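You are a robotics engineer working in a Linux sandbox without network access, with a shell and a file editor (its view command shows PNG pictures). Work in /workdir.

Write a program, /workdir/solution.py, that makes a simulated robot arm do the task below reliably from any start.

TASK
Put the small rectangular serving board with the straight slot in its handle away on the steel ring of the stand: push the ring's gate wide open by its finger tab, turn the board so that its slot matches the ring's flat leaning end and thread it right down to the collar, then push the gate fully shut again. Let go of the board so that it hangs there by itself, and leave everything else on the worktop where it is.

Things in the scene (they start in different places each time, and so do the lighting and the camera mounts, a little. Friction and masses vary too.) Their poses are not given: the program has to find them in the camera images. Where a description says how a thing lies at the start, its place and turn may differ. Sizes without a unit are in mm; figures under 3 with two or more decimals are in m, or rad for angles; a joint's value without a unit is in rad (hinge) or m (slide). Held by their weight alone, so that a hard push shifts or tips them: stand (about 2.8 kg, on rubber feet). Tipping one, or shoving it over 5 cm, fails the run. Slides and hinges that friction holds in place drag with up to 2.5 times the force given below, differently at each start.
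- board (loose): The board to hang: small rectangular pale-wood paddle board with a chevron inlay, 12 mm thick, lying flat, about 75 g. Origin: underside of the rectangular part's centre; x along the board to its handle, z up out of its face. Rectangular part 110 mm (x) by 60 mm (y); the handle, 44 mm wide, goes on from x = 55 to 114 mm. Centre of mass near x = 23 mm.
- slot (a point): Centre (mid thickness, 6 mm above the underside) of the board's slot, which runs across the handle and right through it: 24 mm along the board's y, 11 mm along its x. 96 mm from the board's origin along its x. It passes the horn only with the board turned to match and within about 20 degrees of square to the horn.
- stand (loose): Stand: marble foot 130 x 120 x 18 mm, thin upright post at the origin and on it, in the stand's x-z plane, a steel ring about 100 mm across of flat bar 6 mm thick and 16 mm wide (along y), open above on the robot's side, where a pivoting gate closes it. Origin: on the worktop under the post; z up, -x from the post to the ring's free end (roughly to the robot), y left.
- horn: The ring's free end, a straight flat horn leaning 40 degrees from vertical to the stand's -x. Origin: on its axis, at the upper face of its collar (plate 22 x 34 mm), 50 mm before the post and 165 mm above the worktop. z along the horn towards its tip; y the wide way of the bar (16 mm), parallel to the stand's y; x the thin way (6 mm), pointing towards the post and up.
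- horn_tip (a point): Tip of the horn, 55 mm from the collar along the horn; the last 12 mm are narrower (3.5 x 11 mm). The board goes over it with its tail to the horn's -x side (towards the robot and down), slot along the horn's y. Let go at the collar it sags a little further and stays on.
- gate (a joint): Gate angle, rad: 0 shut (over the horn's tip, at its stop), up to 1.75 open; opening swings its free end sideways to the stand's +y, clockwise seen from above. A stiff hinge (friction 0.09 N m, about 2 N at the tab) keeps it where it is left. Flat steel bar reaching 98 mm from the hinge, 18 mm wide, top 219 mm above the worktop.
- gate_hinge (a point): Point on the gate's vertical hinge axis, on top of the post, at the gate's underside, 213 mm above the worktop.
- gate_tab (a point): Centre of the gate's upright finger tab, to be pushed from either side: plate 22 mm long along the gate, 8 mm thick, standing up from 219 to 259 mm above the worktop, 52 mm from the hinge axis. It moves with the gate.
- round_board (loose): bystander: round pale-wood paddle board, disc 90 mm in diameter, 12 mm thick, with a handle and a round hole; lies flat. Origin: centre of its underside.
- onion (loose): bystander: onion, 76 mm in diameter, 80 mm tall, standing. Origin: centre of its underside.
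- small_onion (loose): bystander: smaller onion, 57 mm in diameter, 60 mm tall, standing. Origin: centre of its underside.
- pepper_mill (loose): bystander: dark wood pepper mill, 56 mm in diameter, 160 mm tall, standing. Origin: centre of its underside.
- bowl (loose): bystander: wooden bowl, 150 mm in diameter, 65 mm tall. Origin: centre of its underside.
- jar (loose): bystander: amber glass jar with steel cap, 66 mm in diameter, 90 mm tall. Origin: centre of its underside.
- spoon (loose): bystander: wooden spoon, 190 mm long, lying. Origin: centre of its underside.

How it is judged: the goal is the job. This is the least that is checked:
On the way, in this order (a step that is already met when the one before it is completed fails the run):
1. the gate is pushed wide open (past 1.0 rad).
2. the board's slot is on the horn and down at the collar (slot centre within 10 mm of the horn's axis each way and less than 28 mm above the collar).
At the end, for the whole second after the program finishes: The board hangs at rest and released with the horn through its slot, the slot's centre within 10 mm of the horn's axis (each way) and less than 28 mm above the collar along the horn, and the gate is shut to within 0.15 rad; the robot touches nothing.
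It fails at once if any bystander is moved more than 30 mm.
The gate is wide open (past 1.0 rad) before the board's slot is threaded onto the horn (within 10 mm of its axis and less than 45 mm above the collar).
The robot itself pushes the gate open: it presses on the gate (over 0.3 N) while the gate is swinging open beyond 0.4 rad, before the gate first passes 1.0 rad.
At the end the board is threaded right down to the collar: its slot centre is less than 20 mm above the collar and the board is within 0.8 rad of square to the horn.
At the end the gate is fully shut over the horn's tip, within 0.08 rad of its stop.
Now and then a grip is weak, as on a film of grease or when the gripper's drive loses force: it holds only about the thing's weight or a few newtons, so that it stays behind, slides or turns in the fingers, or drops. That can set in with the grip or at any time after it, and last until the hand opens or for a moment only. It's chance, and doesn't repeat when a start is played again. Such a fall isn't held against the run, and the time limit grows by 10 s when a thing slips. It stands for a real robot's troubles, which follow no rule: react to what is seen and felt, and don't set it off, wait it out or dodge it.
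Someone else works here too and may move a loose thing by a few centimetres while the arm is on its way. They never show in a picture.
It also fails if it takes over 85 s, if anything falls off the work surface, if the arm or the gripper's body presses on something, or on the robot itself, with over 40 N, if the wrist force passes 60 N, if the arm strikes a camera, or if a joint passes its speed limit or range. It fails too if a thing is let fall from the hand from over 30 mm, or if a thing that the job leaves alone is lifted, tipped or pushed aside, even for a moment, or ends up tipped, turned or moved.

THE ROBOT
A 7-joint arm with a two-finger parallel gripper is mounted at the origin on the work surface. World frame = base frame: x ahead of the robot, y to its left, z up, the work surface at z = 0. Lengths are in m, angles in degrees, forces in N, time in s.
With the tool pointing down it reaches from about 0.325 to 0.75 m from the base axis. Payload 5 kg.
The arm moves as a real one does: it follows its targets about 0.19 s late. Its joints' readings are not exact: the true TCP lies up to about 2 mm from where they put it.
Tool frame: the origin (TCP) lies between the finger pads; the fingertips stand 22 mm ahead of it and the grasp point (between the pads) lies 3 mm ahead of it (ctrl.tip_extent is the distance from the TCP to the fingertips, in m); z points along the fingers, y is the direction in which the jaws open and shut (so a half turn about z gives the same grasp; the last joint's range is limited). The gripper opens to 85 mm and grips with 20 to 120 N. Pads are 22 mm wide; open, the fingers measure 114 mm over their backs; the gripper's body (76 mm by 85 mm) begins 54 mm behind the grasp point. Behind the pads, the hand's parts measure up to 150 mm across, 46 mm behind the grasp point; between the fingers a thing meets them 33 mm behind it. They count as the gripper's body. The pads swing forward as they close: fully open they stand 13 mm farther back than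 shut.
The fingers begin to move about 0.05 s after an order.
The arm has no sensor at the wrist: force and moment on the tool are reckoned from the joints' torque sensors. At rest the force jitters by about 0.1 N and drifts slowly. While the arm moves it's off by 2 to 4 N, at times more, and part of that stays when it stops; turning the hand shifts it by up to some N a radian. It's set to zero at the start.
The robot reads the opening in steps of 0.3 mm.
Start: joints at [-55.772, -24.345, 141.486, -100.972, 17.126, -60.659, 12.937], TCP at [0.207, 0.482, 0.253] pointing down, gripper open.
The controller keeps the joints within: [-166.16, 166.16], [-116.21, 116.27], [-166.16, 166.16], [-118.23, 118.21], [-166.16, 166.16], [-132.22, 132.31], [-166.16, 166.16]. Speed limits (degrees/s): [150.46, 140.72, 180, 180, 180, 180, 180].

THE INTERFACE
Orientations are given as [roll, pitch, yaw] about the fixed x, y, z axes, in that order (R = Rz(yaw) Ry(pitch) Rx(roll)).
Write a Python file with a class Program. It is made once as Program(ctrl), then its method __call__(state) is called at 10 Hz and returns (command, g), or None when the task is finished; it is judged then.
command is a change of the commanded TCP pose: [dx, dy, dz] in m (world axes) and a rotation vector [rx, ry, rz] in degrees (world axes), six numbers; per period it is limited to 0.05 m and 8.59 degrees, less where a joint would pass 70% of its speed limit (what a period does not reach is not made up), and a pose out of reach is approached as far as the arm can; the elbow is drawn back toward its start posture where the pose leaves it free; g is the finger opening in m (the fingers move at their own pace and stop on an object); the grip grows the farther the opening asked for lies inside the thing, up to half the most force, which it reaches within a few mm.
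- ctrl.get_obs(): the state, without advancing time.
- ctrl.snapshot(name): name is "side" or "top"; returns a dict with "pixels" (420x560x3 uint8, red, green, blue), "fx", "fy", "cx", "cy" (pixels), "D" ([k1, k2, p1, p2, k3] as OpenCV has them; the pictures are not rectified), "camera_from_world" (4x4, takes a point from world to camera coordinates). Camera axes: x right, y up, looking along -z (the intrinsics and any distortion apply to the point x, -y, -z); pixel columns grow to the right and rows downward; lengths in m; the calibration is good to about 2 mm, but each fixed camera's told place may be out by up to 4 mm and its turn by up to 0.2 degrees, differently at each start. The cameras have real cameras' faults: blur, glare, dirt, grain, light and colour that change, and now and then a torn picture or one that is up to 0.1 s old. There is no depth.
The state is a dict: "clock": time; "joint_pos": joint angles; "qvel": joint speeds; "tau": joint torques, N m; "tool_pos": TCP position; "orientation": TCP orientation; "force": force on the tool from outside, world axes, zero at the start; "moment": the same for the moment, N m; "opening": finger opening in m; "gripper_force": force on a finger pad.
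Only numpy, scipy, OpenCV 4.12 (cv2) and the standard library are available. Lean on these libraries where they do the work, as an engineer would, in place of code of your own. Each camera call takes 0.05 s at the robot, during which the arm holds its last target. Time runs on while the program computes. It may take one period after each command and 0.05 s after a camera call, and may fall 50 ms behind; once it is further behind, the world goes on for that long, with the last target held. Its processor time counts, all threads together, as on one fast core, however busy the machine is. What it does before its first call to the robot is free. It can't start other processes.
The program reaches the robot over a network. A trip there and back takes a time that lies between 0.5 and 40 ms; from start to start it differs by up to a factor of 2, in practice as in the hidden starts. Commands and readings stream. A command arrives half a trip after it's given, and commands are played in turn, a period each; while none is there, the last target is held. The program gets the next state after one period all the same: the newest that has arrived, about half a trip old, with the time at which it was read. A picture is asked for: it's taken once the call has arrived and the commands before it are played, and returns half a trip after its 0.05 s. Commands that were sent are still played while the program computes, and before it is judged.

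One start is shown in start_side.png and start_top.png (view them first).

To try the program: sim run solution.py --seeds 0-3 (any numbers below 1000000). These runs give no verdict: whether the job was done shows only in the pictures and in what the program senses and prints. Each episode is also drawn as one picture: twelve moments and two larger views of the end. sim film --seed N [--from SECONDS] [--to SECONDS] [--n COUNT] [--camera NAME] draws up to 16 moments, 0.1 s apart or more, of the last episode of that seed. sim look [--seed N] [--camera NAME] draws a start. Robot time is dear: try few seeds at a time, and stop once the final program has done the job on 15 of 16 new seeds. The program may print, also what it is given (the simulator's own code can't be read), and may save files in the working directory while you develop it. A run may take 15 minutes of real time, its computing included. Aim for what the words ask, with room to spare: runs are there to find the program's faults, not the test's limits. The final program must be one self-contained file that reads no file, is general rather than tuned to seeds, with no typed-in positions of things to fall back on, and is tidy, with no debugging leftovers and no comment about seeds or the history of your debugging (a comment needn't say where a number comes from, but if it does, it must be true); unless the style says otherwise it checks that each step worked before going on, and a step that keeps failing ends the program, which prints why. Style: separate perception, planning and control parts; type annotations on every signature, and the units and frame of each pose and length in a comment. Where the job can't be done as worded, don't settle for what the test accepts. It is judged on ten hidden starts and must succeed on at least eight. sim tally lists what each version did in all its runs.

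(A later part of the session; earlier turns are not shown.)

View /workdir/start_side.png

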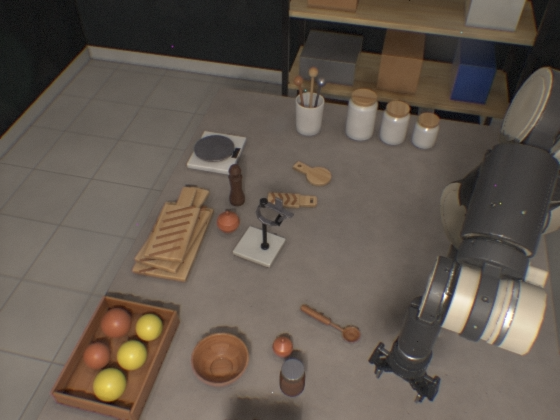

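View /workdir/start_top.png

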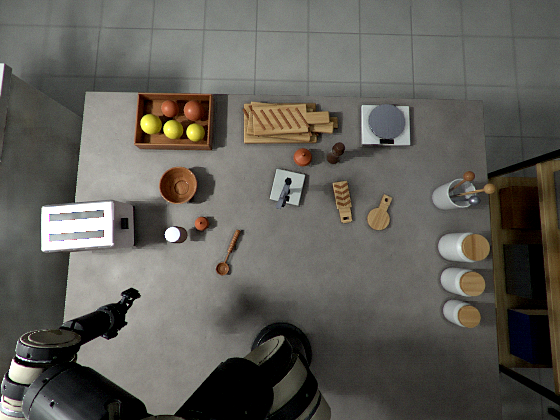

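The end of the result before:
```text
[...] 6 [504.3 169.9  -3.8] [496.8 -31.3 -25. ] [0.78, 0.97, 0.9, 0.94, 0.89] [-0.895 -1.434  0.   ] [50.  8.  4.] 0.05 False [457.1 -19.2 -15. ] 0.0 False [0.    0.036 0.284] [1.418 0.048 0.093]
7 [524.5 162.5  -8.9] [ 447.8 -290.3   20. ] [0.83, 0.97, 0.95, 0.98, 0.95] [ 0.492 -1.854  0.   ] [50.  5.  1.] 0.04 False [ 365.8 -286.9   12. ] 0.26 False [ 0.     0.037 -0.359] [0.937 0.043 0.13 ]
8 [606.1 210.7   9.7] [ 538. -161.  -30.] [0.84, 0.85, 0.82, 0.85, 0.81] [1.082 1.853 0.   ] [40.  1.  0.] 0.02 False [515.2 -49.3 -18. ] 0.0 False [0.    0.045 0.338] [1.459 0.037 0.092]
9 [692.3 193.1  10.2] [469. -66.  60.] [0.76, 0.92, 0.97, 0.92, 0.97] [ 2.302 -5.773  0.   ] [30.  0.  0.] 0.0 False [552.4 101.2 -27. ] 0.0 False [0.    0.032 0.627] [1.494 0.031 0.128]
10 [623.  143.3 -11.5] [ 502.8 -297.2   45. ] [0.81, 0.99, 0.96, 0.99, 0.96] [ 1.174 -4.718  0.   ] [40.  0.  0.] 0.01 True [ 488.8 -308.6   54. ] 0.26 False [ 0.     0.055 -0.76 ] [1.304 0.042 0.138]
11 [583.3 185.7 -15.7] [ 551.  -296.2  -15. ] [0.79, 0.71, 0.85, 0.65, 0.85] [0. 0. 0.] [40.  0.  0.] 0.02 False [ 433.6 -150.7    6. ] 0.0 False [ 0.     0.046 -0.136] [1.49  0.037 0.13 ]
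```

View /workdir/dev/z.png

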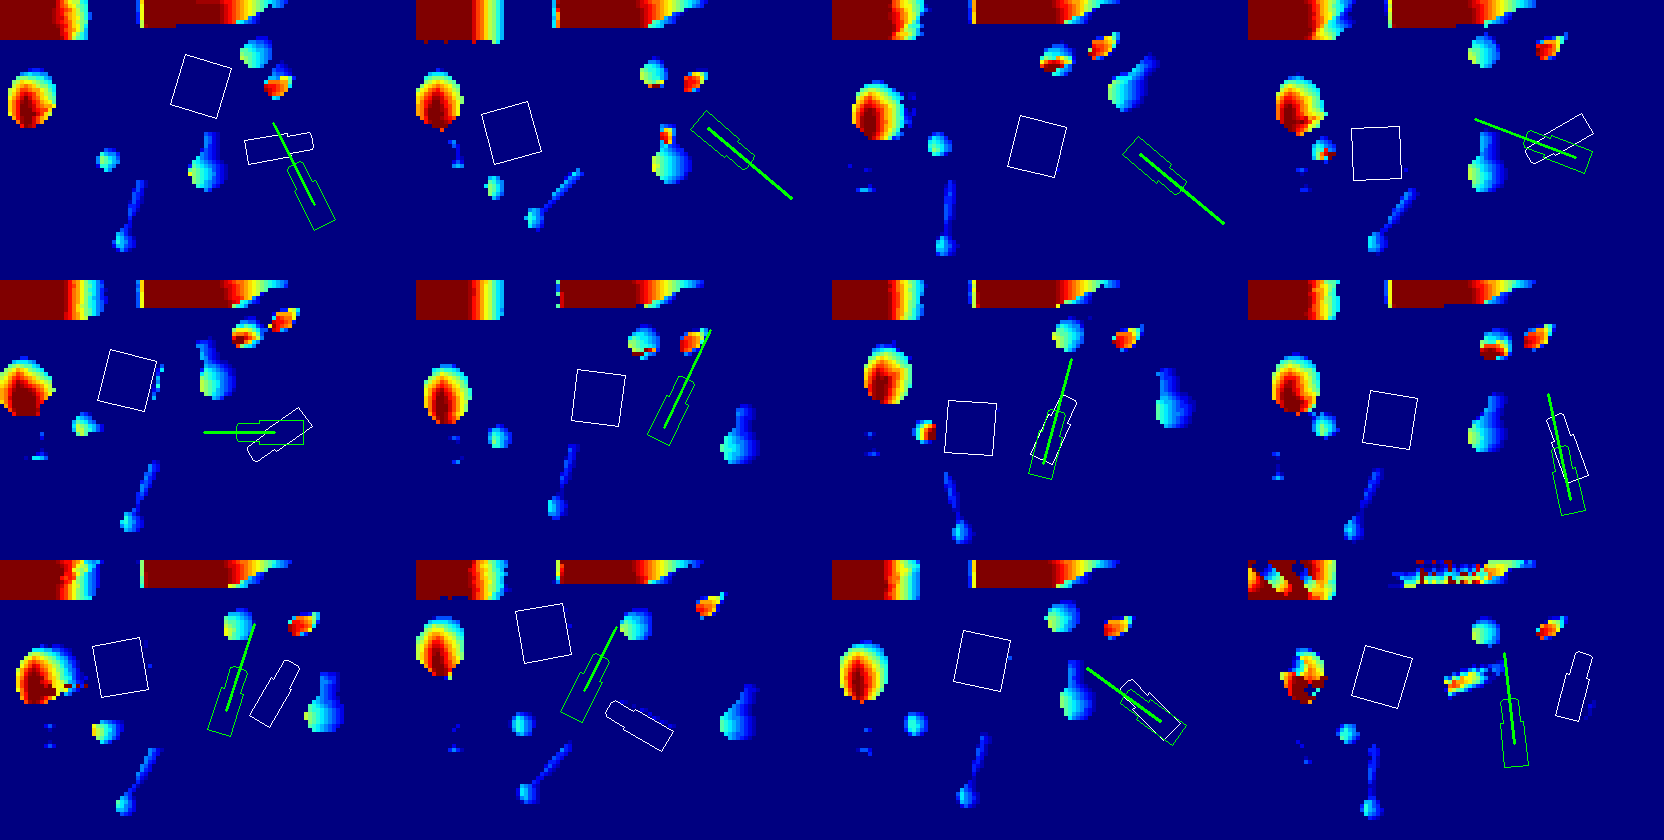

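```bash
cd /workdir; cat > dev/ed.py <<'E'
s=open('/workdir/solution.py').read()
def rep(a,b):
    global s
    assert s.count(a)==1,(s.count(a),a); s=s.replace(a,b)
def between(a,b,new):
    global s
    i=s.index(a);j=s.index(b,i);s=s[:i]+new+s[j:]
def save(): open('/workdir/solution.py','w').write(s)
E
PYTHONPATH=dev python3 - <<'E'
from ed import *
between('def search_plane','class Patch','''def search_plane(view: View, channels: Sequence[Array], z: float, templates: dict[float, Sequence[Array]],
                 centre: Array, span: Array) -> tuple[Array, float]:
    """Best match of a flat thing at height z, given a template per yaw and channel.

    Returns its pose on the worktop and its mean correlation.
    """
    grid = plane_grid(centre, span + TEMPLATE_CELLS * GRID, z, GRID)
    pictures = [view.sample(channel.astype(np.float32), grid) for channel in channels]
    matches = []
    for yaw, patterns in templates.items():
        scores = np.mean([cv2.matchTemplate(*pair, cv2.TM_CCOEFF_NORMED) for pair in zip(pictures, patterns)], axis=0)
        _, score, _, (column, row) = cv2.minMaxLoc(scores)
        matches.append((score, *grid[row + TEMPLATE_CELLS, column + TEMPLATE_CELLS, :2], yaw))
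    score, x, y, yaw = max(matches)
    return pose(x, y, yaw=yaw), score


def detail(channel: Array) -> Array:
    """What is left of a picture without its features wider than the inlay's stripes."""
    return channel - cv2.GaussianBlur(channel, (0, 0), 2)


''')
between('        shapes = [(BOARD_OUTLINE','    def look','''        self.board_templates = {}
        for yaw in np.radians(np.arange(-180, 180, 5)):
            body, slot, inlay = (template([(outline, 1.0) for outline in group], pose(yaw=yaw) @ pose(-self.TEMPLATE_ORIGIN))
                                 for group in ([BOARD_OUTLINE], [SLOT_OUTLINE], CHEVRONS))
            self.board_templates[yaw] = (body + 0.5 * (inlay - slot), detail(-inlay - slot))

''')
rep('''def template(shapes: Sequence[tuple[Outline, float]], yaw: float) -> Array:
    """Outlines filled with their values and turned by `yaw`, on the coarse grid."""''','''def template(outlines: Sequence[Outline], frame: Array) -> Array:
    """Filled outlines on the coarse grid; `frame` is their pose about the template's middle."""''')
rep("for outline, value in shapes:","for outline in outlines:")
rep("transform(pose(yaw=yaw), corners(outline, 0))","transform(frame, corners(outline, 0))")
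rep("astype(np.int32)], value, shift","astype(np.int32)], 1.0, shift")
rep("template([(outline, 1.0) for outline in group], pose","template(group, pose")
rep("template([(rectangle(0, 95, 6), 1.0), (disc(15), 1.0)], np.arctan2(away[1], away[0]))","template([rectangle(0, 95, 6), disc(15)], pose(yaw=np.arctan2(away[1], away[0])))")
rep("{yaw: template([(rectangle(-45, 85, 60), 1.0)], yaw) * (1 - post) - post for","{yaw: [template([rectangle(-45, 85, 60)], pose(yaw=yaw)) * (1 - post) - post] for")
rep("search_plane(view, view.brightness(), 0.018","search_plane(view, [view.brightness()], 0.018")
rep("        rough, score = search_plane(view, self.woodiness(view, hidden), BOARD","        channels = [self.woodiness(view, hidden), np.clip(detail(view.brightness()), -0.2, 0.2) * ~hidden]\n        rough, score = search_plane(view, channels, BOARD")
rep("BOARD_SCORE = 0.6 ","BOARD_SCORE = 0.45 ")
save()
E
cat >> dev/off.py <<'E'
ahead = np.array([pose(r, yaw=t) @ pose(-BOARD_CENTRE) for r in (0.48, 0.54) for t in np.radians(np.arange(-108, 109, 24))])
print(np.degrees(settled_joints(ahead@HANGING_GRIPS[2].tool())).round())
E
sed -i 's/^    try: spot,g/    w=P.way_is_clear;P.way_is_clear=lambda *a:(w(*a) or print("blocked",end=" "))\n&/' dev/off.py
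OMP_NUM_THREADS=1 python3 dev/off.py
```

```text
0 [659.9  17.6 -16.8] [ 516.2 -151.   -75. ] [0.8, 0.83, 0.86, 0.82, 0.87] [ 4.279 -2.003  0.   ] [40.  0.  0.] 0.0 False [ 382.1 -271.9   27. ] 0.0 False [ 0.     0.033 -0.484] [1.593 0.037 0.137]
blocked blocked blocked blocked blocked blocked blocked blocked blocked blocked blocked blocked blocked blocked blocked blocked blocked blocked blocked blocked blocked blocked blocked blocked blocked blocked blocked blocked blocked blocked blocked blocked blocked blocked blocked blocked blocked there is no free place from which the board can be taken for hanging
1 [543.9 271.2  15.3] [ 561.2 -235.4 -125. ] [0.83, 0.74, 0.74, 0.76, 0.75] [-2.128  4.315  0.   ] [50.  0.  0.] 0.02 False [ 561.2 -235.4 -125. ] 0.87 False [0.704 0.026 0.984] [1.799 0.042 0.184]
there is no free place from which the board can be taken for hanging
2 [508.3   7.2 -14. ] [ 499.3 -273.  -130. ] [0.77, 0.82, 0.82, 0.78, 0.85] [-0.878 -2.958  0.   ] [50. 12.  7.] 0.06 False [ 499.3 -273.  -130. ] 0.87 False [0.821 0.023 0.885] [1.701 0.043 0.126]
3 [491.4 192.6   2.5] [ 559. -290.  120.] [0.82, 0.81, 0.85, 0.8, 0.87] [0.176 1.507 0.   ] [50.  9.  4.] 0.05 False [ 508.5 -284.8   69. ] 0.26 False [ 0.     0.048 -0.732] [1.229 0.042 0.116]
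4 [623.5 201.6 -14.1] [ 521.2 -208.6  125. ] [0.75, 0.78, 0.85, 0.8, 0.83] [0.665 0.391 0.   ] [30.  1.  0.] 0.02 False [ 502.9 -216.5   87. ] 0.0 False [ 0.    0.1  -1.22] [1.335 0.027 0.113]
blocked blocked blocked there is no free place from which the board can be taken for hanging
5 [580.1  62.   -7.3] [ 543.8 -117.7  -20. ] [0.79, 0.74, 0.5, 0.77, 0.49] [-0.615 -3.142  0.   ] [50.  2.  0.] 0.03 False [ 543.8 -117.7  -20. ] 0.87 False [ 0.524 -0.029  0.517] [1.561 0.039 0.088]
6 [504.4 170.   -3.8] [496.8 -31.3 -25. ] [0.78, 0.79, 0.74, 0.75, 0.75] [-0.874 -1.294  0.   ] [50.  8.  4.] 0.05 False [457.1 -19.2 -15. ] 0.0 False [0.    0.036 0.284] [1.686 0.053 0.094]
7 [524.5 162.5  -8.9] [ 447.  -287.8   15. ] [0.83, 0.79, 0.83, 0.79, 0.87] [ 0.429 -1.877  0.   ] [50.  5.  1.] 0.04 False [ 365.8 -286.9   12. ] 0.26 False [ 0.     0.037 -0.359] [1.205 0.032 0.128]
8 [606.2 210.6   9.7] [ 538. -165.  -30.] [0.84, 0.69, 0.74, 0.68, 0.75] [1.124 1.761 0.   ] [40.  1.  0.] 0.02 False [515.2 -49.3 -18. ] 0.0 False [0.    0.045 0.338] [1.783 0.052 0.097]
9 [692.3 193.   10.2] [469. -66.  60.] [0.76, 0.74, 0.81, 0.75, 0.82] [ 2.309 -5.881  0.   ] [30.  0.  0.] 0.0 False [552.4 101.2 -27. ] 0.0 False [0.    0.032 0.627] [1.877 0.031 0.123]
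10 [623.4 143.  -11.5] [ 502.8 -293.2   45. ] [0.81, 0.79, 0.83, 0.8, 0.85] [ 1.526 -5.114  0.   ] [40.  0.  0.] 0.01 True [ 450.6 -285.4   42. ] 0.26 False [ 0.     0.055 -0.629] [1.849 0.04  0.129]
11 [577.3 185.2 -15.7] [596.2 -27.  -75. ] [0.79, 0.53, 0.67, 0.52, 0.67] [-5.976 -0.57   0.   ] [40.  1.  0.] 0.02 False [521.4  13.5 -36. ] 0.0 False [0.    0.046 0.588] [2.025 0.04  0.146]
[[-187.  -56.  189. -100.   81.  -41.   33.]
 [-180.  -60.  183.  -87.   60.  -58.   40.]
 [-173.  -66.  178.  -73.   49.  -75.   37.]
 [-165.  -71.  173.  -63.   41.  -88.   29.]
 [-156.  -75.  168.  -58.   33.  -96.   16.]
 [-146.  -77.  163.  -61.   25.  -96.    1.]
 [-135.  -76.  159.  -71.   16.  -87.  -14.]
 [-122.  -73.  157.  -87.    8.  -71.  -26.]
 [-110.  -72.  155. -106.    0.  -49.  -32.]
 [ -93.  -83.  147. -124.   11.  -19.  -51.]
 [-185.  -58.  188.  -90.   74.  -42.   44.]
 [-179.  -64.  182.  -75.   57.  -62.   48.]
 [-173.  -71.  177.  -58.   47.  -82.   44.]
 [-167.  -79.  172.  -44.   41.  -98.   36.]
 [-159.  -84.  167.  -35.   34. -109.   22.]
 [-150.  -85.  161.  -38.   25. -109.    4.]
 [-139.  -83.  157.  -53.   16.  -98.  -15.]
 [-127.  -78.  154.  -72.    7.  -79.  -29.]
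 [-115.  -75.  152.  -94.   -1.  -56.  -36.]
 [-101.  -82.  145. -115.    2.  -25.  -49.]]
```

```bash
cd /workdir; PYTHONPATH=dev python3 - <<'E'
from ed import *
between('        full = np.ones(layers.shape[:3], bool)','    def distance','''        seen = []
        for view, behind_known_things in ((top, 0), (side, 1)):
            warm = np.where(view.silhouette(board, stand), behind_known_things, view.warmth()).astype(np.float32)
            seen.append(view.sample(cv2.GaussianBlur(warm, (0, 0), 1.0), layers.reshape(-1, *floor.shape[1:])) > 0.1)
        from_top, from_side = np.reshape(seen, (2, *layers.shape[:3]))
        full = ndimage.binary_closing(np.pad(from_top & from_side, 2, "edge"))[2:-2, 2:-2, 2:-2]
        full = np.logical_and.accumulate(full)
        # The hull stands a wedge on every flat thing. A tall thing fills most of its footprint
        # well above the worktop; cut the others down to their first layers.
        labels, count = ndimage.label(full[0])
        tall = ndimage.mean(from_side[6], labels, np.arange(1, count + 1)) > 0.5
        full[2:] &= np.append(False, tall)[labels]
        self.field = ndimage.distance_transform_edt(~full) * self.CELL - self.CELL / 2
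        self.debug = (ndimage.mean(from_side[6], labels, np.arange(1, count + 1)).round(2), np.bincount(labels.ravel())[1:])

''')
between('    def clearance(self','    def can_take','''    def gap(self, points: Array, radii: Array) -> Array:
        """Least gap (m) between each set of spheres, with world centres (n, m, 3), and anything else."""
        gaps = [self.obstacles.distance(points)]
        in_stand = transform(self.from_stand, points)
        gaps += [np.linalg.norm(in_stand - np.clip(in_stand, low, high), axis=-1) for low, high in self.STAND]
        return (np.min(gaps, 0) - radii).min(1)

    def clearance(self, frames: Array, spheres: Array) -> Array:
        """The same for spheres that are fixed in a frame, at each of its poses (n, 4, 4)."""
        return self.gap(spheres[:, :3] @ frames[:, :3, :3].swapaxes(1, 2) + frames[:, None, :3, 3], spheres[:, 3])

    def rate(self, tools: Array, bearings: Array = np.zeros(1)) -> tuple[Array, Array, Array]:
        """Strain (rad), clearance (m) and last joint's angle at TCP poses (n, 4, 4) swung round the base.

        The results run through the poses for each of `bearings` in turn.
        """
        q = (settled_joints(tools) + np.outer(bearings, np.eye(7)[0])[:, None]).reshape(-1, 7)
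        _, jacobian, joints = forward(q)
        forearm = joints[:, None, 4] - np.linspace(0, LINKS[4, 2], 5)[:, None] * jacobian[:, None, 3:, 4]
        gap = np.minimum(self.clearance(swung(tools, bearings), self.HAND), self.gap(forearm, self.FOREARM_RADII))
        return strain(q), gap, q[:, 6]

''')
rep("    FOREARM = np.array([(0, 0, 0, 0.085)])  # at its wrist end\n","""    FOREARM_RADII = np.array([0.08, 0.065, 0.065, 0.075, 0.095])  # from the wrist to the elbow, m
    # Boxes (lowest and highest corner; m, stand frame) round the foot, the post, the ring and the open gate.
    STAND = [((-0.045, -0.06, 0), (0.085, 0.06, 0.018)), ((-0.01, -0.01, 0), (0.01, 0.01, 0.14)),
             ((-0.09, -0.02, 0.135), (0.025, 0.02, 0.23)), ((-0.02, 0, 0.21), (0.01, 0.1, 0.26))]
""")
rep('''        above = np.maximum(points[..., 2] - self.HEIGHT, 0)
        return ndimage.map_coordinates(self.field, cells, order=1, mode="nearest") + above / 2''','''        above = np.maximum(points[..., 2] - self.HEIGHT, 0)
        return np.hypot(ndimage.map_coordinates(self.field, cells, order=1, mode="nearest") + above / 3, above) if 0 else np.where(above > 0, np.hypot(ndimage.map_coordinates(self.field, cells, order=1, mode="nearest"), above), ndimage.map_coordinates(self.field, cells, order=1, mode="nearest"))''')
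between('        cells = np.moveaxis','class Perception','''        cells = np.moveaxis((points - self.origin)[..., ::-1], -1, 0) / self.CELL
        within = ndimage.map_coordinates(self.field, cells, order=1, mode="nearest")
        return np.hypot(within, np.maximum(points[..., 2] - self.HEIGHT, 0)) - self.CELL / 2


''')
rep("self.CELL - self.CELL / 2\n        self.debug","self.CELL  # m\n        self.debug")
rep("        full = np.logical_and.accumulate(full)\n","        full = np.logical_and.accumulate(full)\n        full[int(self.TALLEST / self.CELL):] = False\n")
rep("    HEIGHT = 0.2  # of the mapped space, m; no bystander is taller\n","    HEIGHT = 0.3  # of the mapped space, m\n    TALLEST = 0.165  # of the bystanders, m\n")
save()
E
sed -i 's/o.field<0/o.field<=0/; /^ahead/,$d; s/^    print(i,f(st)/    print([(a,b) for a,b in zip(*[x.tolist() for x in o.debug]) if b>8])\n&/' dev/off.py
OMP_NUM_THREADS=1 python3 dev/off.py
```

View /workdir/dev/z.png

```text
[(0.6, 47), (0.94, 208), (0.44, 50), (0.42, 95), (0.08, 59), (0.48, 27), (0.97, 222), (0.92, 143)]
0 [659.9  17.6 -16.8] [ 516.2 -151.   -75. ] [0.8, 0.83, 0.86, 0.82, 0.87] [ 4.279 -2.003  0.   ] [40.  0.  0.] 0.0 False [ 425.4 -168.4   -9. ] 0.0 False [ 0.     0.035 -0.002] [1.458 0.03  0.116]
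blocked blocked blocked blocked blocked blocked blocked blocked blocked blocked blocked blocked blocked blocked blocked blocked blocked blocked blocked blocked blocked blocked blocked blocked blocked blocked blocked blocked blocked blocked blocked blocked blocked blocked blocked blocked blocked blocked blocked there is no free place from which the board can be taken for hanging
[(0.81, 27), (0.94, 235), (0.54, 98), (0.63, 41), (0.2, 50), (0.59, 22), (0.96, 225), (0.21, 14), (0.98, 132)]
1 [543.9 271.2  15.3] [ 561.2 -235.4 -125. ] [0.83, 0.74, 0.74, 0.76, 0.75] [-2.128  4.315  0.   ] [50.  0.  0.] 0.02 False [ 561.2 -235.4 -125. ] 0.87 False [0.704 0.026 0.984] [1.461 0.043 0.18 ]
there is no free place from which the board can be taken for hanging
[(0.32, 103), (0.86, 37), (0.94, 195), (0.71, 58), (0.11, 63), (0.5, 30), (0.95, 228), (0.88, 168)]
2 [508.3   7.2 -14. ] [ 499.3 -273.  -130. ] [0.77, 0.82, 0.82, 0.78, 0.85] [-0.878 -2.958  0.   ] [50. 12.  7.] 0.06 False [ 499.3 -273.  -130. ] 0.87 False [0.821 0.023 0.885] [1.621 0.038 0.132]
[(0.83, 36), (0.94, 220), (0.33, 105), (0.46, 52), (0.11, 57), (0.89, 252), (0.57, 30), (0.95, 141)]
3 [491.4 192.6   2.5] [ 559. -290.  120.] [0.82, 0.81, 0.85, 0.8, 0.87] [0.176 1.507 0.   ] [50.  9.  4.] 0.05 False [ 513.2 -286.    81. ] 0.26 False [ 0.     0.07  -0.853] [1.161 0.043 0.128]
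[(0.85, 34), (0.95, 231), (0.83, 52), (0.3, 102), (0.83, 12), (0.09, 56), (0.92, 258), (0.56, 32), (0.95, 151)]
4 [623.5 201.6 -14.1] [ 521.2 -208.6  125. ] [0.75, 0.78, 0.85, 0.8, 0.83] [0.665 0.391 0.   ] [30.  1.  0.] 0.02 False [ 502.9 -216.5   87. ] 0.0 False [ 0.     0.105 -1.22 ] [1.385 0.024 0.133]
[(0.16, 98), (0.8, 35), (0.93, 216), (0.57, 54), (0.07, 56), (0.45, 29), (0.95, 219), (0.96, 140)]
5 [580.1  62.   -7.3] [ 543.8 -117.7  -20. ] [0.79, 0.74, 0.5, 0.77, 0.49] [-0.615 -3.142  0.   ] [50.  2.  0.] 0.03 False [451.4 -71.5  -9. ] 0.0 False [0.    0.009 0.152] [1.57  0.045 0.099]
[(0.15, 106), (0.85, 34), (0.93, 222), (0.52, 54), (0.09, 55), (0.97, 29), (0.95, 228), (0.95, 147)]
6 [504.4 170.   -3.8] [496.8 -31.3 -25. ] [0.78, 0.79, 0.74, 0.75, 0.75] [-0.874 -1.294  0.   ] [50.  8.  4.] 0.05 False [487.1 -20.7 -15. ] 0.0 False [0.    0.045 0.329] [1.632 0.05  0.098]
[(0.87, 38), (0.93, 216), (0.73, 56), (0.25, 103), (0.07, 60), (0.85, 182), (0.97, 225)]
7 [524.5 162.5  -8.9] [ 447.  -287.8   15. ] [0.83, 0.79, 0.83, 0.79, 0.87] [ 0.429 -1.877  0.   ] [50.  5.  1.] 0.04 False [ 365.8 -286.9   12. ] 0.26 False [ 0.     0.046 -0.359] [1.098 0.04  0.136]
[(0.26, 103), (0.86, 37), (0.93, 227), (0.53, 51), (0.09, 55), (0.45, 38), (0.9, 247), (0.79, 198)]
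8 [606.2 210.6   9.7] [ 538. -165.  -30.] [0.84, 0.69, 0.74, 0.68, 0.75] [1.124 1.761 0.   ] [40.  1.  0.] 0.02 False [511.9 -76.2 -21. ] 0.0 False [0.    0.048 0.338] [1.657 0.035 0.09 ]
[(0.15, 88), (0.91, 32), (0.92, 192), (0.41, 54), (0.12, 57), (0.42, 33), (0.93, 219), (0.92, 146)]
9 [692.3 193.   10.2] [469. -66.  60.] [0.76, 0.74, 0.81, 0.75, 0.82] [ 2.309 -5.881  0.   ] [30.  0.  0.] 0.0 False [552.4 101.2 -27. ] 0.0 False [0.    0.032 0.627] [1.587 0.024 0.113]
[(0.85, 33), (0.92, 225), (0.29, 92), (0.45, 55), (0.08, 60), (0.44, 32), (0.92, 220), (0.92, 150)]
10 [623.4 143.  -11.5] [ 502.8 -293.2   45. ] [0.81, 0.79, 0.83, 0.8, 0.85] [ 1.526 -5.114  0.   ] [40.  0.  0.] 0.01 True [ 500.5 -279.6   45. ] 0.26 False [ 0.     0.049 -0.662] [1.523 0.029 0.113]
[(0.2, 66), (0.87, 31), (0.91, 161), (0.56, 43), (0.11, 54), (0.48, 23), (0.98, 202), (1.0, 104)]
11 [577.3 185.2 -15.7] [596.2 -27.  -75. ] [0.79, 0.53, 0.67, 0.52, 0.67] [-5.976 -0.57   0.   ] [40.  1.  0.] 0.02 False [521.4  13.5 -36. ] 0.0 False [0.    0.046 0.588] [1.495 0.027 0.121]
```

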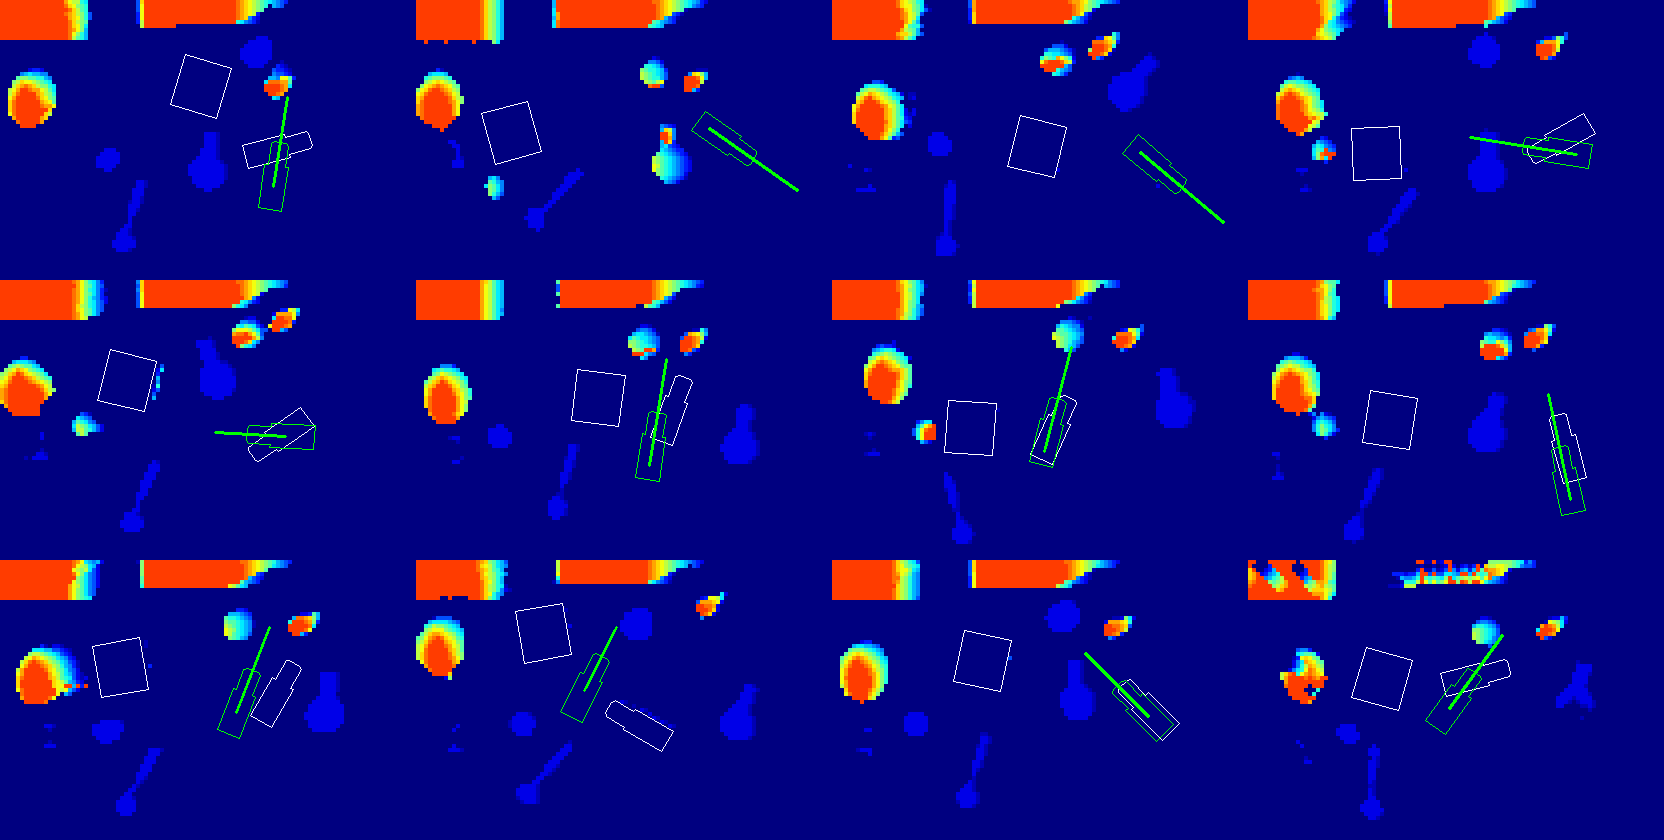

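```bash
cd /workdir; PYTHONPATH=dev python3 - <<'E'
from ed import *
between("        # The hull stands a wedge","    def distance",'''        if flat is not None:  # the hull would stand a wedge on it
            full[1:] &= top.sample(top.silhouette(flat).astype(np.uint8), floor) == 0
        self.field = ndimage.distance_transform_edt(~full) * self.CELL  # m

''')
rep("    def __init__(self, top: View, side: View, board: tuple[Mesh, Array], stand: tuple[Mesh, Array]) -> None:\n","    def __init__(self, top: View, side: View, board: Part, stand: Part, flat: Part | None) -> None:\n")
rep('''def board_mesh()''','''Part = tuple[Mesh, Array]  # a mesh and its pose


def round_board_mesh() -> Mesh:
    """The other board, with a margin."""
    mesh = Mesh()
    mesh.add_prism("wood", disc(58), 0, 12)
    mesh.add_prism("wood", rectangle(0, 118, 28), 0, 12)
    return mesh


def board_mesh()''')
import ed
ed.s=ed.s.replace("tuple[Mesh, Array]","Part").replace("Part = Part","Part = tuple[Mesh, Array]")
rep("\nPAD_HALF_WIDTH =","ROUND_BOARD_OUTLINES = [disc(46), rectangle(0, 104, 15)]\n\nPAD_HALF_WIDTH =")
rep('''detail(-inlay - slot))
''','''detail(-inlay - slot))
        self.round_templates = {yaw: [template(ROUND_BOARD_OUTLINES, pose(yaw=yaw) @ pose(-self.TEMPLATE_ORIGIN))]
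                                for yaw in np.radians(np.arange(-180, 180, 12))}
''')
rep("Obstacles(top, side, (self.board, board), parts[0])","Obstacles(top, side, (self.board, board), parts[0], self.find_round_board(side, board))")
rep('''    @staticmethod
    def woodiness''','''    def find_round_board(self, view: View, board: Array) -> Part | None:
        """The one bystander that the hand may pass closely over."""
        wood = np.clip(view.warmth(), 0, 0.4) * ~view.silhouette((self.board, board))
        rough, score = search_plane(view, [wood], BOARD_THICKNESS, self.round_templates, REACH_CENTRE, REACH_SPAN)
        print(score)
        return (round_board_mesh(), rough @ pose(-self.TEMPLATE_ORIGIN)) if score > 0.8 else None

    @staticmethod
    def woodiness''')
rep("            options += [","            self.dbg=(effort,room,take_effort,place_effort,board_gap,take_gap,place_gap,spots,cost)\n            options += [")
save()
E
sed -i '/o.debug/d; s/except TaskError as x: print(x);/except TaskError as x: print(x);[print(f(P.dbg[7][k]),np.array([a[k] for a in P.dbg[:7]])) for k in np.argsort(P.dbg[8])[:8]];/' dev/off.py
OMP_NUM_THREADS=1 python3 dev/off.py
```

View /workdir/dev/z.png

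```text
0.9487237334251404
0 [659.9  17.6 -16.8] [ 516.2 -151.   -75. ] [0.8, 0.83, 0.86, 0.82, 0.87, 0.95] [ 4.279 -2.003  0.   ] [40.  0.  0.] 0.0 False [ 425.4 -168.4   -9. ] 0.0 False [ 0.     0.035 -0.002] [1.813 0.04  0.113]
0.9415668249130249
1 [543.9 271.2  15.3] [ 561.2 -235.4 -125. ] [0.83, 0.74, 0.74, 0.76, 0.75, 0.94] [-2.128  4.315  0.   ] [50.  0.  0.] 0.02 False [561.3  15.9  39. ] 0.0 False [ 0.     0.028 -0.243] [1.655 0.05  0.146]
0.7649914026260376
2 [508.3   7.2 -14. ] [ 499.3 -273.  -130. ] [0.77, 0.82, 0.82, 0.78, 0.85, 0.76] [-0.878 -2.958  0.   ] [50. 12.  7.] 0.06 False [ 496.5 -182.3   42. ] -0.26 False [ 0.     0.006 -0.498] [1.607 0.031 0.117]
0.9402989149093628
3 [491.4 192.6   2.5] [ 559. -290.  120.] [0.82, 0.81, 0.85, 0.8, 0.87, 0.94] [0.176 1.507 0.   ] [50.  9.  4.] 0.05 False [ 513.2 -286.    81. ] 0.26 False [ 0.     0.07  -0.853] [1.402 0.043 0.143]
0.7798891067504883
4 [623.5 201.6 -14.1] [ 521.2 -208.6  125. ] [0.75, 0.78, 0.85, 0.8, 0.83, 0.78] [0.665 0.391 0.   ] [30.  1.  0.] 0.02 False [ 502.9 -216.5   87. ] 0.0 False [ 0.     0.105 -1.22 ] [1.624 0.027 0.15 ]
0.9324159026145935
5 [580.1  62.   -7.3] [ 543.8 -117.7  -20. ] [0.79, 0.74, 0.5, 0.77, 0.49, 0.93] [-0.615 -3.142  0.   ] [50.  2.  0.] 0.03 False [451.4 -71.5  -9. ] 0.0 False [0.    0.009 0.152] [1.785 0.041 0.103]
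0.9419830441474915
6 [504.4 170.   -3.8] [496.8 -31.3 -25. ] [0.78, 0.79, 0.74, 0.75, 0.75, 0.94] [-0.874 -1.294  0.   ] [50.  8.  4.] 0.05 False [487.1 -20.7 -15. ] 0.0 False [0.    0.045 0.329] [1.565 0.036 0.081]
0.9500263333320618
7 [524.5 162.5  -8.9] [ 447.  -287.8   15. ] [0.83, 0.79, 0.83, 0.79, 0.87, 0.95] [ 0.429 -1.877  0.   ] [50.  5.  1.] 0.04 False [ 365.8 -286.9   12. ] 0.26 False [ 0.     0.046 -0.359] [1.266 0.043 0.127]
0.9252740740776062
8 [606.2 210.6   9.7] [ 538. -165.  -30.] [0.84, 0.69, 0.74, 0.68, 0.75, 0.93] [1.124 1.761 0.   ] [40.  1.  0.] 0.02 False [511.9 -76.2 -21. ] 0.0 False [0.    0.048 0.338] [1.695 0.033 0.09 ]
0.9365196824073792
9 [692.3 193.   10.2] [469. -66.  60.] [0.76, 0.74, 0.81, 0.75, 0.82, 0.94] [ 2.309 -5.881  0.   ] [30.  0.  0.] 0.0 False [552.4 101.2 -27. ] 0.0 False [0.    0.032 0.627] [1.475 0.027 0.123]
0.9465468525886536
10 [623.4 143.  -11.5] [ 502.8 -293.2   45. ] [0.81, 0.79, 0.83, 0.8, 0.85, 0.95] [ 1.526 -5.114  0.   ] [40.  0.  0.] 0.01 True [ 500.5 -279.6   45. ] 0.26 False [ 0.     0.049 -0.662] [1.527 0.035 0.121]
0.9315842986106873
11 [577.3 185.2 -15.7] [596.2 -27.  -75. ] [0.79, 0.53, 0.67, 0.52, 0.67, 0.93] [-5.976 -0.57   0.   ] [40.  1.  0.] 0.02 False [521.4  13.5 -36. ] 0.0 False [0.    0.046 0.588] [1.393 0.027 0.116]
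```

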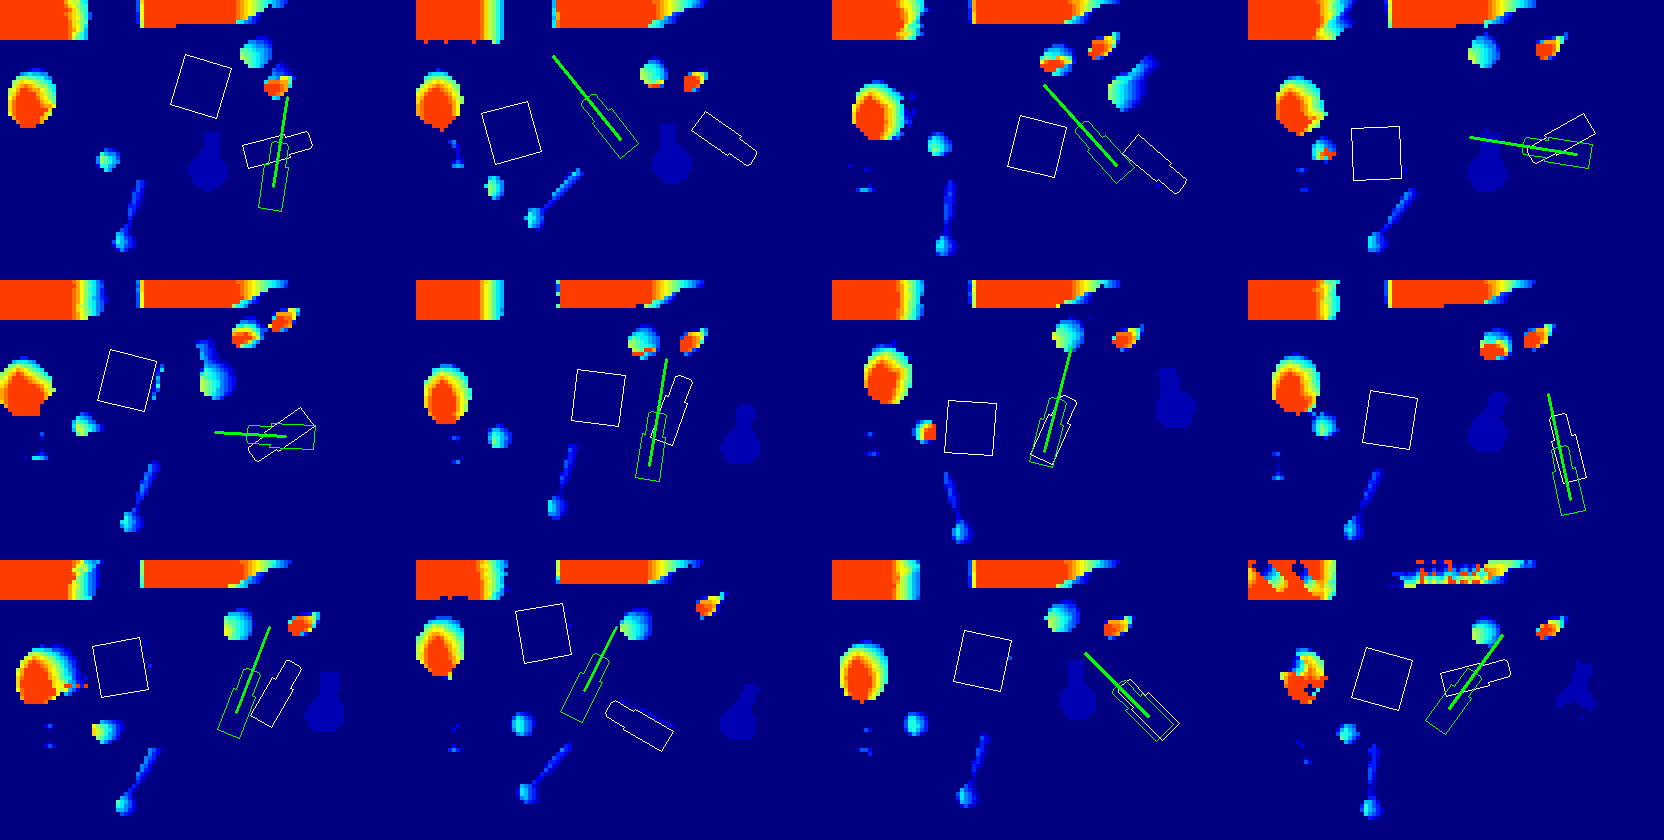

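```bash
cd /workdir; PYTHONPATH=dev python3 - <<'E'
from ed import *
rep("        print(score)\n","")
rep("            self.dbg=(effort,room,take_effort,place_effort,board_gap,take_gap,place_gap,spots,cost)\n","")
between("    def survey(self)","    def find_stand",'''    def survey(self, gate_angle: float) -> tuple[Array, Array, Obstacles]:
        """With the arm out of the way: the stand's and board's poses, and the bystanders."""
        self.side_bias = np.zeros(3)
        views = top, side = self.look("top"), self.look("side")
        stand = self.find_stand(side, gate_angle, None, [])
        if stand is None:
            raise TaskError("the stand is not to be seen")
        stand_part = stand_mesh(gate_angle), stand
        rough, _ = max((self.search_board(view, None, view.silhouette(stand_part)) for view in views),
                       key=lambda match: match[1])
        sightings = [self.find_board(view, rough, [stand_part]) for view in views]
        found = [board for board, score in sightings if score > self.FAINT_SCORE]
        if not found:
            raise TaskError("the board is not to be seen lying on the worktop")
        board, disagreement = found[0], (found[0] - found[-1])[:3, 3]
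        if np.linalg.norm(disagreement) > 0.018:
            board, disagreement = max(sightings, key=lambda match: match[1])[0], np.zeros(3)
        obstacles = Obstacles(top, side, (self.board, board), stand_part, self.find_round_board(views, board))
        self.side_bias = 0.6 * disagreement  # the top camera is the more accurate on the worktop
        return pose(*self.side_bias) @ stand, pose(*-0.4 * disagreement) @ board, obstacles

''')
between("    def find_board(self","    def search_board",'''    def find_board(self, view: View, near: Array, occluders: list[Part]) -> tuple[Array, float]:
        """The pose of the board lying on the worktop, and its correlation with the picture."""
        hidden = view.silhouette(*occluders)
        rough, score = self.search_board(view, near, hidden)
        return refine_on_worktop(view, self.board, rough, hidden), score

''')
between("    def find_round_board","    @staticmethod",'''    def find_round_board(self, views: Sequence[View], board: Array) -> Part | None:
        """The one bystander that the hand may pass closely over."""
        for view in views:
            wood = np.clip(view.warmth(), 0, 0.4) * ~view.silhouette((self.board, board))
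            rough, score = search_plane(view, [wood], BOARD_THICKNESS, self.round_templates, REACH_CENTRE, REACH_SPAN)
            if score > 0.85:
                return round_board_mesh(), rough @ pose(-self.TEMPLATE_ORIGIN)
        return None

''')
rep('''    BOARD_SCORE = 0.45  # least correlation that counts as found
    STAND_SCORE = 0.4
''','''    SURE_SCORE = 0.58  # correlation above which a thing counts as found
    FAINT_SCORE = 0.4  # the same for a thing that is half hidden or badly lit
''')
rep("self.STAND_SCORE","self.FAINT_SCORE")
rep("        if score < self.BOARD_SCORE:\n            return None\n\n        def place","        if score < self.SURE_SCORE:\n            return None\n\n        def place")
rep("        self.stand, self.board, self.obstacles = eyes.survey()","        self.out_of_the_way = arm.tool.copy()  # TCP pose from which both cameras see everything\n        self.stand, self.board, self.obstacles = eyes.survey(self.gate_angle)")
rep("yield from self.find_fallen_board()","yield from self.survey_again()")
between("    def update_board","    def raised",'''    def survey_again(self) -> Steps:
        """Take the arm out of both cameras' way and find everything anew."""
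        arm = self.arm
        arm.jaws = self.APPROACH_JAWS
        aside = pose(z=self.TRAVEL_HEIGHT - self.out_of_the_way[2, 3]) @ self.out_of_the_way
        yield from arm.move((self.raised(self.TRAVEL_HEIGHT), arm.CARRY), (aside, arm.FAST), settle=False)
        self.stand, self.board, self.obstacles = self.eyes.survey(self.gate_angle)

''')
between("    def find_fallen_board","    def lay_board_down","")
between("        for _ in range(3):\n            turn =","    def grasp",'''        for attempt in range(2):
            twist = path_coordinates(self.board @ POINT_DOWN)[5]
            hover = hand_down(self.board @ pose(BOARD_CENTRE, 0, self.HOVER_HEIGHT, yaw=np.pi * (abs(twist) > 2.4)))
            legs = [(hover, arm.CARRY)]
            if np.linalg.norm((hover - arm.target)[:2, 3]) > 0.1:
                legs.insert(0, (pose(z=self.TRAVEL_HEIGHT - self.HOVER_HEIGHT) @ hover, arm.FAST))
            yield from arm.move(*legs, settle=False)
            yield from arm.wait(2)
            found, score = self.eyes.find_board(self.eyes.look(), self.board, [self.hand_part(), self.stand_part()])
            if score > self.eyes.SURE_SCORE:
                self.board = found
                return
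            if attempt or np.linalg.norm((found - self.board)[:3, 3]) < 0.008:
                return
            yield from self.survey_again()

''')
rep("EASY_LOW = np.radians([-166,","EASY_LOW = np.radians([-172,")
rep("for radius in (0.48, 0.51, 0.54, 0.58)","for radius in np.arange(0.39, 0.59, 0.03)")
rep("if c < cost.min() + 0.1]","if c < cost.min() + 0.3]")
rep("+ 4 * travel + 0.7 * turning","+ 4 * travel + 0.7 * turning + abs(grip.lean)")
rep("def can_take(self, board: Array, grip: Grip) -> bool:\n","def can_take(self, board: Array, grip: Grip, staged: bool) -> bool:\n        \"\"\"Whether the grasp is easy and roomy; a place chosen for it need only allow it.\"\"\"\n")
rep("return bool(effort[0] < 0.02 and gap[0] > 0.015)","return bool(effort[0] < 0.12 and gap[0] > 0 if staged else effort[0] < 0.02 and gap[0] > 0.02)")
rep("        arm = self.arm\n        for _ in range(self.ATTEMPTS + 1):","        arm, staged = self.arm, False\n        for _ in range(self.ATTEMPTS + 1):")
rep("planner.can_take(self.board, grip)","planner.can_take(self.board, grip, staged)")
rep("                self.board = spot\n        raise","                self.board, staged = spot, True\n        raise")
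save()
E
sed -i 's/e.survey()/e.survey(0.)/; s/can_take(b,h.grip)/can_take(b,h.grip,False)/; s/\[print(f(P.dbg.*\[:8\]\];//' dev/off.py
OMP_NUM_THREADS=1 python3 dev/off.py
cat > dev/hook.py <<'E'

# ---- dev hooks
import pickle as _pk, inspect as _in
np.set_printoptions(precision=1,suppress=True,linewidth=200)
_L=dict(log=[],looks=[],fits=[]);_P=[None];_stack=[]
def _t(): return '%5.1f'%_P[0].arm.state['clock']
def _f(T): return np.array([T[0,3]*1e3,T[1,3]*1e3,np.degrees(yaw_of(T))])
def _wrap(name):
    g=getattr(Job,name)
    def w(self,*a,**k):
        _stack.append(name);t=_t()
        try: r=yield from g(self,*a,**k)
        finally: _stack.pop()
        if name not in('leave_tab',):print(t,_t(),name,r if r is not None else '',np.round(self.arm.state['joint_pos']).astype(int))
        return r
    setattr(Job,name,w)
for _n,_g in list(vars(Job).items()):
    if _in.isgeneratorfunction(_g) and _n not in('run','open_gate','take_board','hang_board'):_wrap(_n)
def _spy(cls,name,show):
    g=getattr(cls,name)
    def w(self,*a,**k):
        r=g(self,*a,**k);x=show(r,a)
        if x is not None:print(_t(),'     ',name,*x)
        return r
    setattr(cls,name,w)
_spy(Perception,'find_stand',lambda r,a:[None if r is None else _f(r)])
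_spy(Perception,'find_board',lambda r,a:[_f(r[0]),round(r[1],2)])
_spy(Perception,'find_raised_board',lambda r,a:[None] if r is None else [r[0]*1e3,round(np.degrees(r[1]),1),*[round(x,2) for x in r[2:]]])
_spy(Perception,'look',lambda r,a:_L['looks'].append((_t(),r.image.astype('u1'),{k:v for k,v in r.camera.items() if k!='pixels'},r.from_world,_P[0].arm.tool.copy())))
_spy(PickPlanner,'staging',lambda r,a:[_f(r[0]),r[1]])
_ph=plan_hang
def plan_hang(*a):
    r=_ph(*a);print('plan',np.degrees([r.grip.lean,r.entry_tilt,r.seated_tilt]),r.look_shift);return r
_rf=refine
def refine(view,mesh,place,steps,hidden):
    x=_rf(view,mesh,place,steps,hidden);_L['fits'].append((len(_L['looks']),view.image.astype('u1'),view.project(transform(place(x),mesh.points)),mesh.faces,hidden));return x
_th=Job.thread
def _thread(self,stand,in_board,plan):
    _L.setdefault('thread',[]).append((len(_L['log']),stand,in_board));print('   stand corr',(stand-self.stand)[:3,3]*1e3)
    return (yield from _th(self,stand,in_board,plan))
Job.thread=_thread
_call=Program.__call__
def _c(self,st):
    _P[0]=self
    try:r=_call(self,st)
    except Exception:
        import traceback;print(traceback.format_exc());r=None
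    _L['log'].append((_stack[-1] if _stack else '',st,self.arm.tool.copy(),self.arm.target.copy(),self.arm.jaws))
    if r is None or len(_L['log'])%50==0:
        k=int(_L['looks'][0][2]['camera_from_world'][0,3]*1e7)%100000
        _pk.dump(_L,open('/workdir/dev/runs/%d.pkl'%k,'wb'))
        if r is None:print('log',k)
    return r
Program.__call__=_c
E
mkdir -p dev/runs; cat > dev/go <<'E'
cd /workdir; cat solution.py dev/hook.py $2 > dev/dbg.py; sim run dev/dbg.py --seeds $1
E
chmod +x dev/go; dev/go 0
```

```text
0 [659.9  17.6 -16.8] [ 519.  -153.8  -77.9] [0.8, 0.83, 0.86, 0.82, 0.87, 0.95] [ 4.279 -2.003  0.   ] [40.  0.  0.] 0.0 False [ 454.7 -174.5  -21. ] 0.0 False [0.    0.041 0.157] [1.843 0.035 0.387]
1 [543.9 271.2  15.3] [ 560.9 -236.  -126.9] [0.83, 0.74, 0.74, 0.76, 0.75, 0.96] [-2.128  4.315  0.   ] [50.  0.  0.] 0.02 False [551.3  15.4  39. ] 0.0 False [ 0.     0.035 -0.25 ] [1.714 0.038 0.272]
2 [508.3   7.2 -14. ] [ 495.3 -274.3 -129.4] [0.77, 0.82, 0.82, 0.78, 0.85, 0.82, 0.76] [-0.878 -2.958  0.   ] [50. 12.  7.] 0.06 False [ 416.  -190.5  -12. ] 0.0 False [0.    0.036 0.013] [1.709 0.035 0.284]
3 [491.4 192.6   2.5] [ 561.1 -286.1  120.6] [0.82, 0.81, 0.85, 0.8, 0.87, 0.96] [0.176 1.507 0.   ] [50.  9.  4.] 0.05 False [ 504.3 -281.5   81. ] 0.0 False [ 0.     0.065 -0.854] [1.157 0.039 0.262]
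4 [623.5 201.6 -14.1] [ 523.7 -206.8  126.5] [0.75, 0.78, 0.85, 0.8, 0.83, 0.77, 0.78] [0.665 0.391 0.   ] [30.  1.  0.] 0.02 False [ 513.6 -189.9   90. ] 0.0 False [ 0.     0.079 -1.22 ] [1.493 0.022 0.261]
5 [580.1  62.   -7.3] [ 546.6 -113.1  -21.8] [0.79, 0.74, 0.5, 0.77, 0.49, 0.96] [-0.615 -3.142  0.   ] [50.  2.  0.] 0.03 False [ 414.2 -106.   -27. ] 0.26 False [0.    0.035 0.248] [1.569 0.034 0.16 ]
6 [504.4 170.   -3.8] [498.6 -29.1 -26.3] [0.78, 0.79, 0.74, 0.75, 0.75, 0.94] [-0.874 -1.294  0.   ] [50.  8.  4.] 0.05 False [489.    9.4 -24. ] 0.0 False [0.    0.041 0.454] [1.515 0.041 0.229]
7 [524.5 162.5  -8.9] [ 445.7 -289.3   18.2] [0.83, 0.79, 0.83, 0.79, 0.87, 0.96] [ 0.429 -1.877  0.   ] [50.  5.  1.] 0.04 False [ 365.8 -286.9   12. ] 0.0 False [ 0.     0.046 -0.359] [1.523 0.042 0.328]
8 [606.2 210.6   9.7] [ 537.9 -163.4  -30.9] [0.84, 0.69, 0.74, 0.68, 0.75, 0.95] [1.124 1.761 0.   ] [40.  1.  0.] 0.02 False [ 472.1 -121.6  -27. ] 0.0 False [0.    0.046 0.296] [1.882 0.035 0.178]
9 [692.3 193.   10.2] [472.6 -72.4  59.9] [0.76, 0.74, 0.81, 0.75, 0.82, 0.9] [ 2.309 -5.881  0.   ] [30.  0.  0.] 0.0 True [468.  -71.2  66. ] 0.0 False [ 0.     0.04  -0.663] [2.057 0.037 0.333]
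10 [623.4 143.  -11.5] [ 501.8 -294.9   44.9] [0.81, 0.79, 0.83, 0.8, 0.85, 0.96] [ 1.526 -5.114  0.   ] [40.  0.  0.] 0.01 True [ 476.5 -300.4   42. ] 0.0 False [ 0.     0.058 -0.654] [1.749 0.034 0.281]
11 [577.3 185.2 -15.7] [594.2 -25.7 -73. ] [0.79, 0.53, 0.67, 0.52, 0.67, 0.77, 0.93] [-5.976 -0.57   0.   ] [40.  1.  0.] 0.02 False [521.4 -13.8 -39. ] 0.0 False [0.    0.051 0.588] [1.982 0.041 0.434]
seed 0: ran (79.57 s, 4.17 s of it while the program computed)
  peaks (forces smoothed over 0.04 s; joint_speed as a share of its limit): {'wrist_N': 43.35, 'joint_speed': 0.54}
  printed:
      0.0       find_stand [655.6  19.6 -16.7]
      0.0       find_board [ 521.1 -154.8  -77.7] 0.82
      0.0       find_board [ 514.9 -151.9  -77.2] 0.87
      4.6       find_stand [659.4  17.8 -16.2]
      1.8   5.9 straddle_tab  [-129  -38  142  -82   24  -69   27]
      5.9   8.9 swing_gate 1.260730029316619 [-134  -53  136  -60   35  -77  118]
    plan [40.  0.  0.] 0.0
     11.6       find_board [ 518.5 -153.9  -76.9] 0.85
      9.7  11.6 hover_over_board  [-153  -39  155 -101   22  -45   68]
     11.6       staging [ 454.7 -174.5  -21. ] Grip(along=0.023, lean=np.float64(0.0), flipped=False)
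     11.6  15.6 grasp True [-157  -50  160 -101   28  -33   63]
    The board slipped out of the fingers.
     19.1       find_stand [655.7  19.5 -15.4]
     19.1       find_board [ 518.  -156.   -77.3] 0.82
     19.1       find_board [ 510.7 -153.   -76.5] 0.88
     16.0  19.1 survey_again  [-72 -16 162 -93   5 -72  29]
    plan [40.  0.  0.] 0.0
     23.4       find_board [ 515.4 -154.8  -76.7] 0.85
     19.1  23.4 hover_over_board  [-148  -43  144 -101   33  -47   58]
     23.4       staging [ 454.7 -174.5  -21. ] Grip(along=0.023, lean=np.float64(0.0), flipped=False)
     23.4  27.4 grasp True [-155  -52  156 -101   34  -34   58]
    The board slipped out of the fingers.
     30.9       find_stand [655.6  19.6 -15.8]
     30.9       find_board [ 514.1 -156.7  -76.9] 0.83
     30.9       find_board [ 507.3 -153.9  -76.5] 0.86
     27.8  30.9 survey_again  [-72 -16 162 -93   5 -72  29]
    plan [40.  0.  0.] 0.0
     35.5       find_board [ 511.3 -155.9  -76.5] 0.84
     30.9  35.5 hover_over_board  [-148  -43  144 -102   33  -46   57]
     35.5       staging [ 454.7 -174.5  -21. ] Grip(along=0.023, lean=np.float64(0.0), flipped=False)
     35.5  39.5 grasp True [-155  -51  156 -102   34  -34   57]
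     41.5  42.6 set_down  [-158  -46  163 -110   27  -27    7]
     43.5       find_board [ 455.9 -171.6  -20.1] 0.86
     42.6  43.5 hover_over_board  [-151  -35  154 -110   24  -40    9]
     43.5  47.8 grasp True [-166  -80  146  -57   42  -94   -1]
     50.6       find_stand [659.7  17.9 -15.6]
     50.6       find_raised_board [ 1.   1.8 -1.5] -2.6
       stand corr [-1.4 -2.4  0.3]
     50.6  65.8 thread True [-128  -40  152 -101   27  -48   26]
     68.6       find_raised_board [ 0.6 -1.3  1.3] -22.8
     65.8  68.6 release  [-121  -25  141  -87   17  -75   34]
     71.1       find_stand [659.2  18.1 -15.7]
     68.6  72.3 straddle_tab  [-135  -50  143  -60   28  -78  116]
     72.3  75.3 swing_gate 1.3371406844817102 [-138  -32  160  -83   11  -67   34]
     68.6  78.2 shut_gate  [-132  -32  148  -76   17  -76   32]
    Done: the board hangs at the collar and the gate is shut.
    log 50885
seed 0 drawn, picture: /workdir/pics/film_17_0.png
1 run
```

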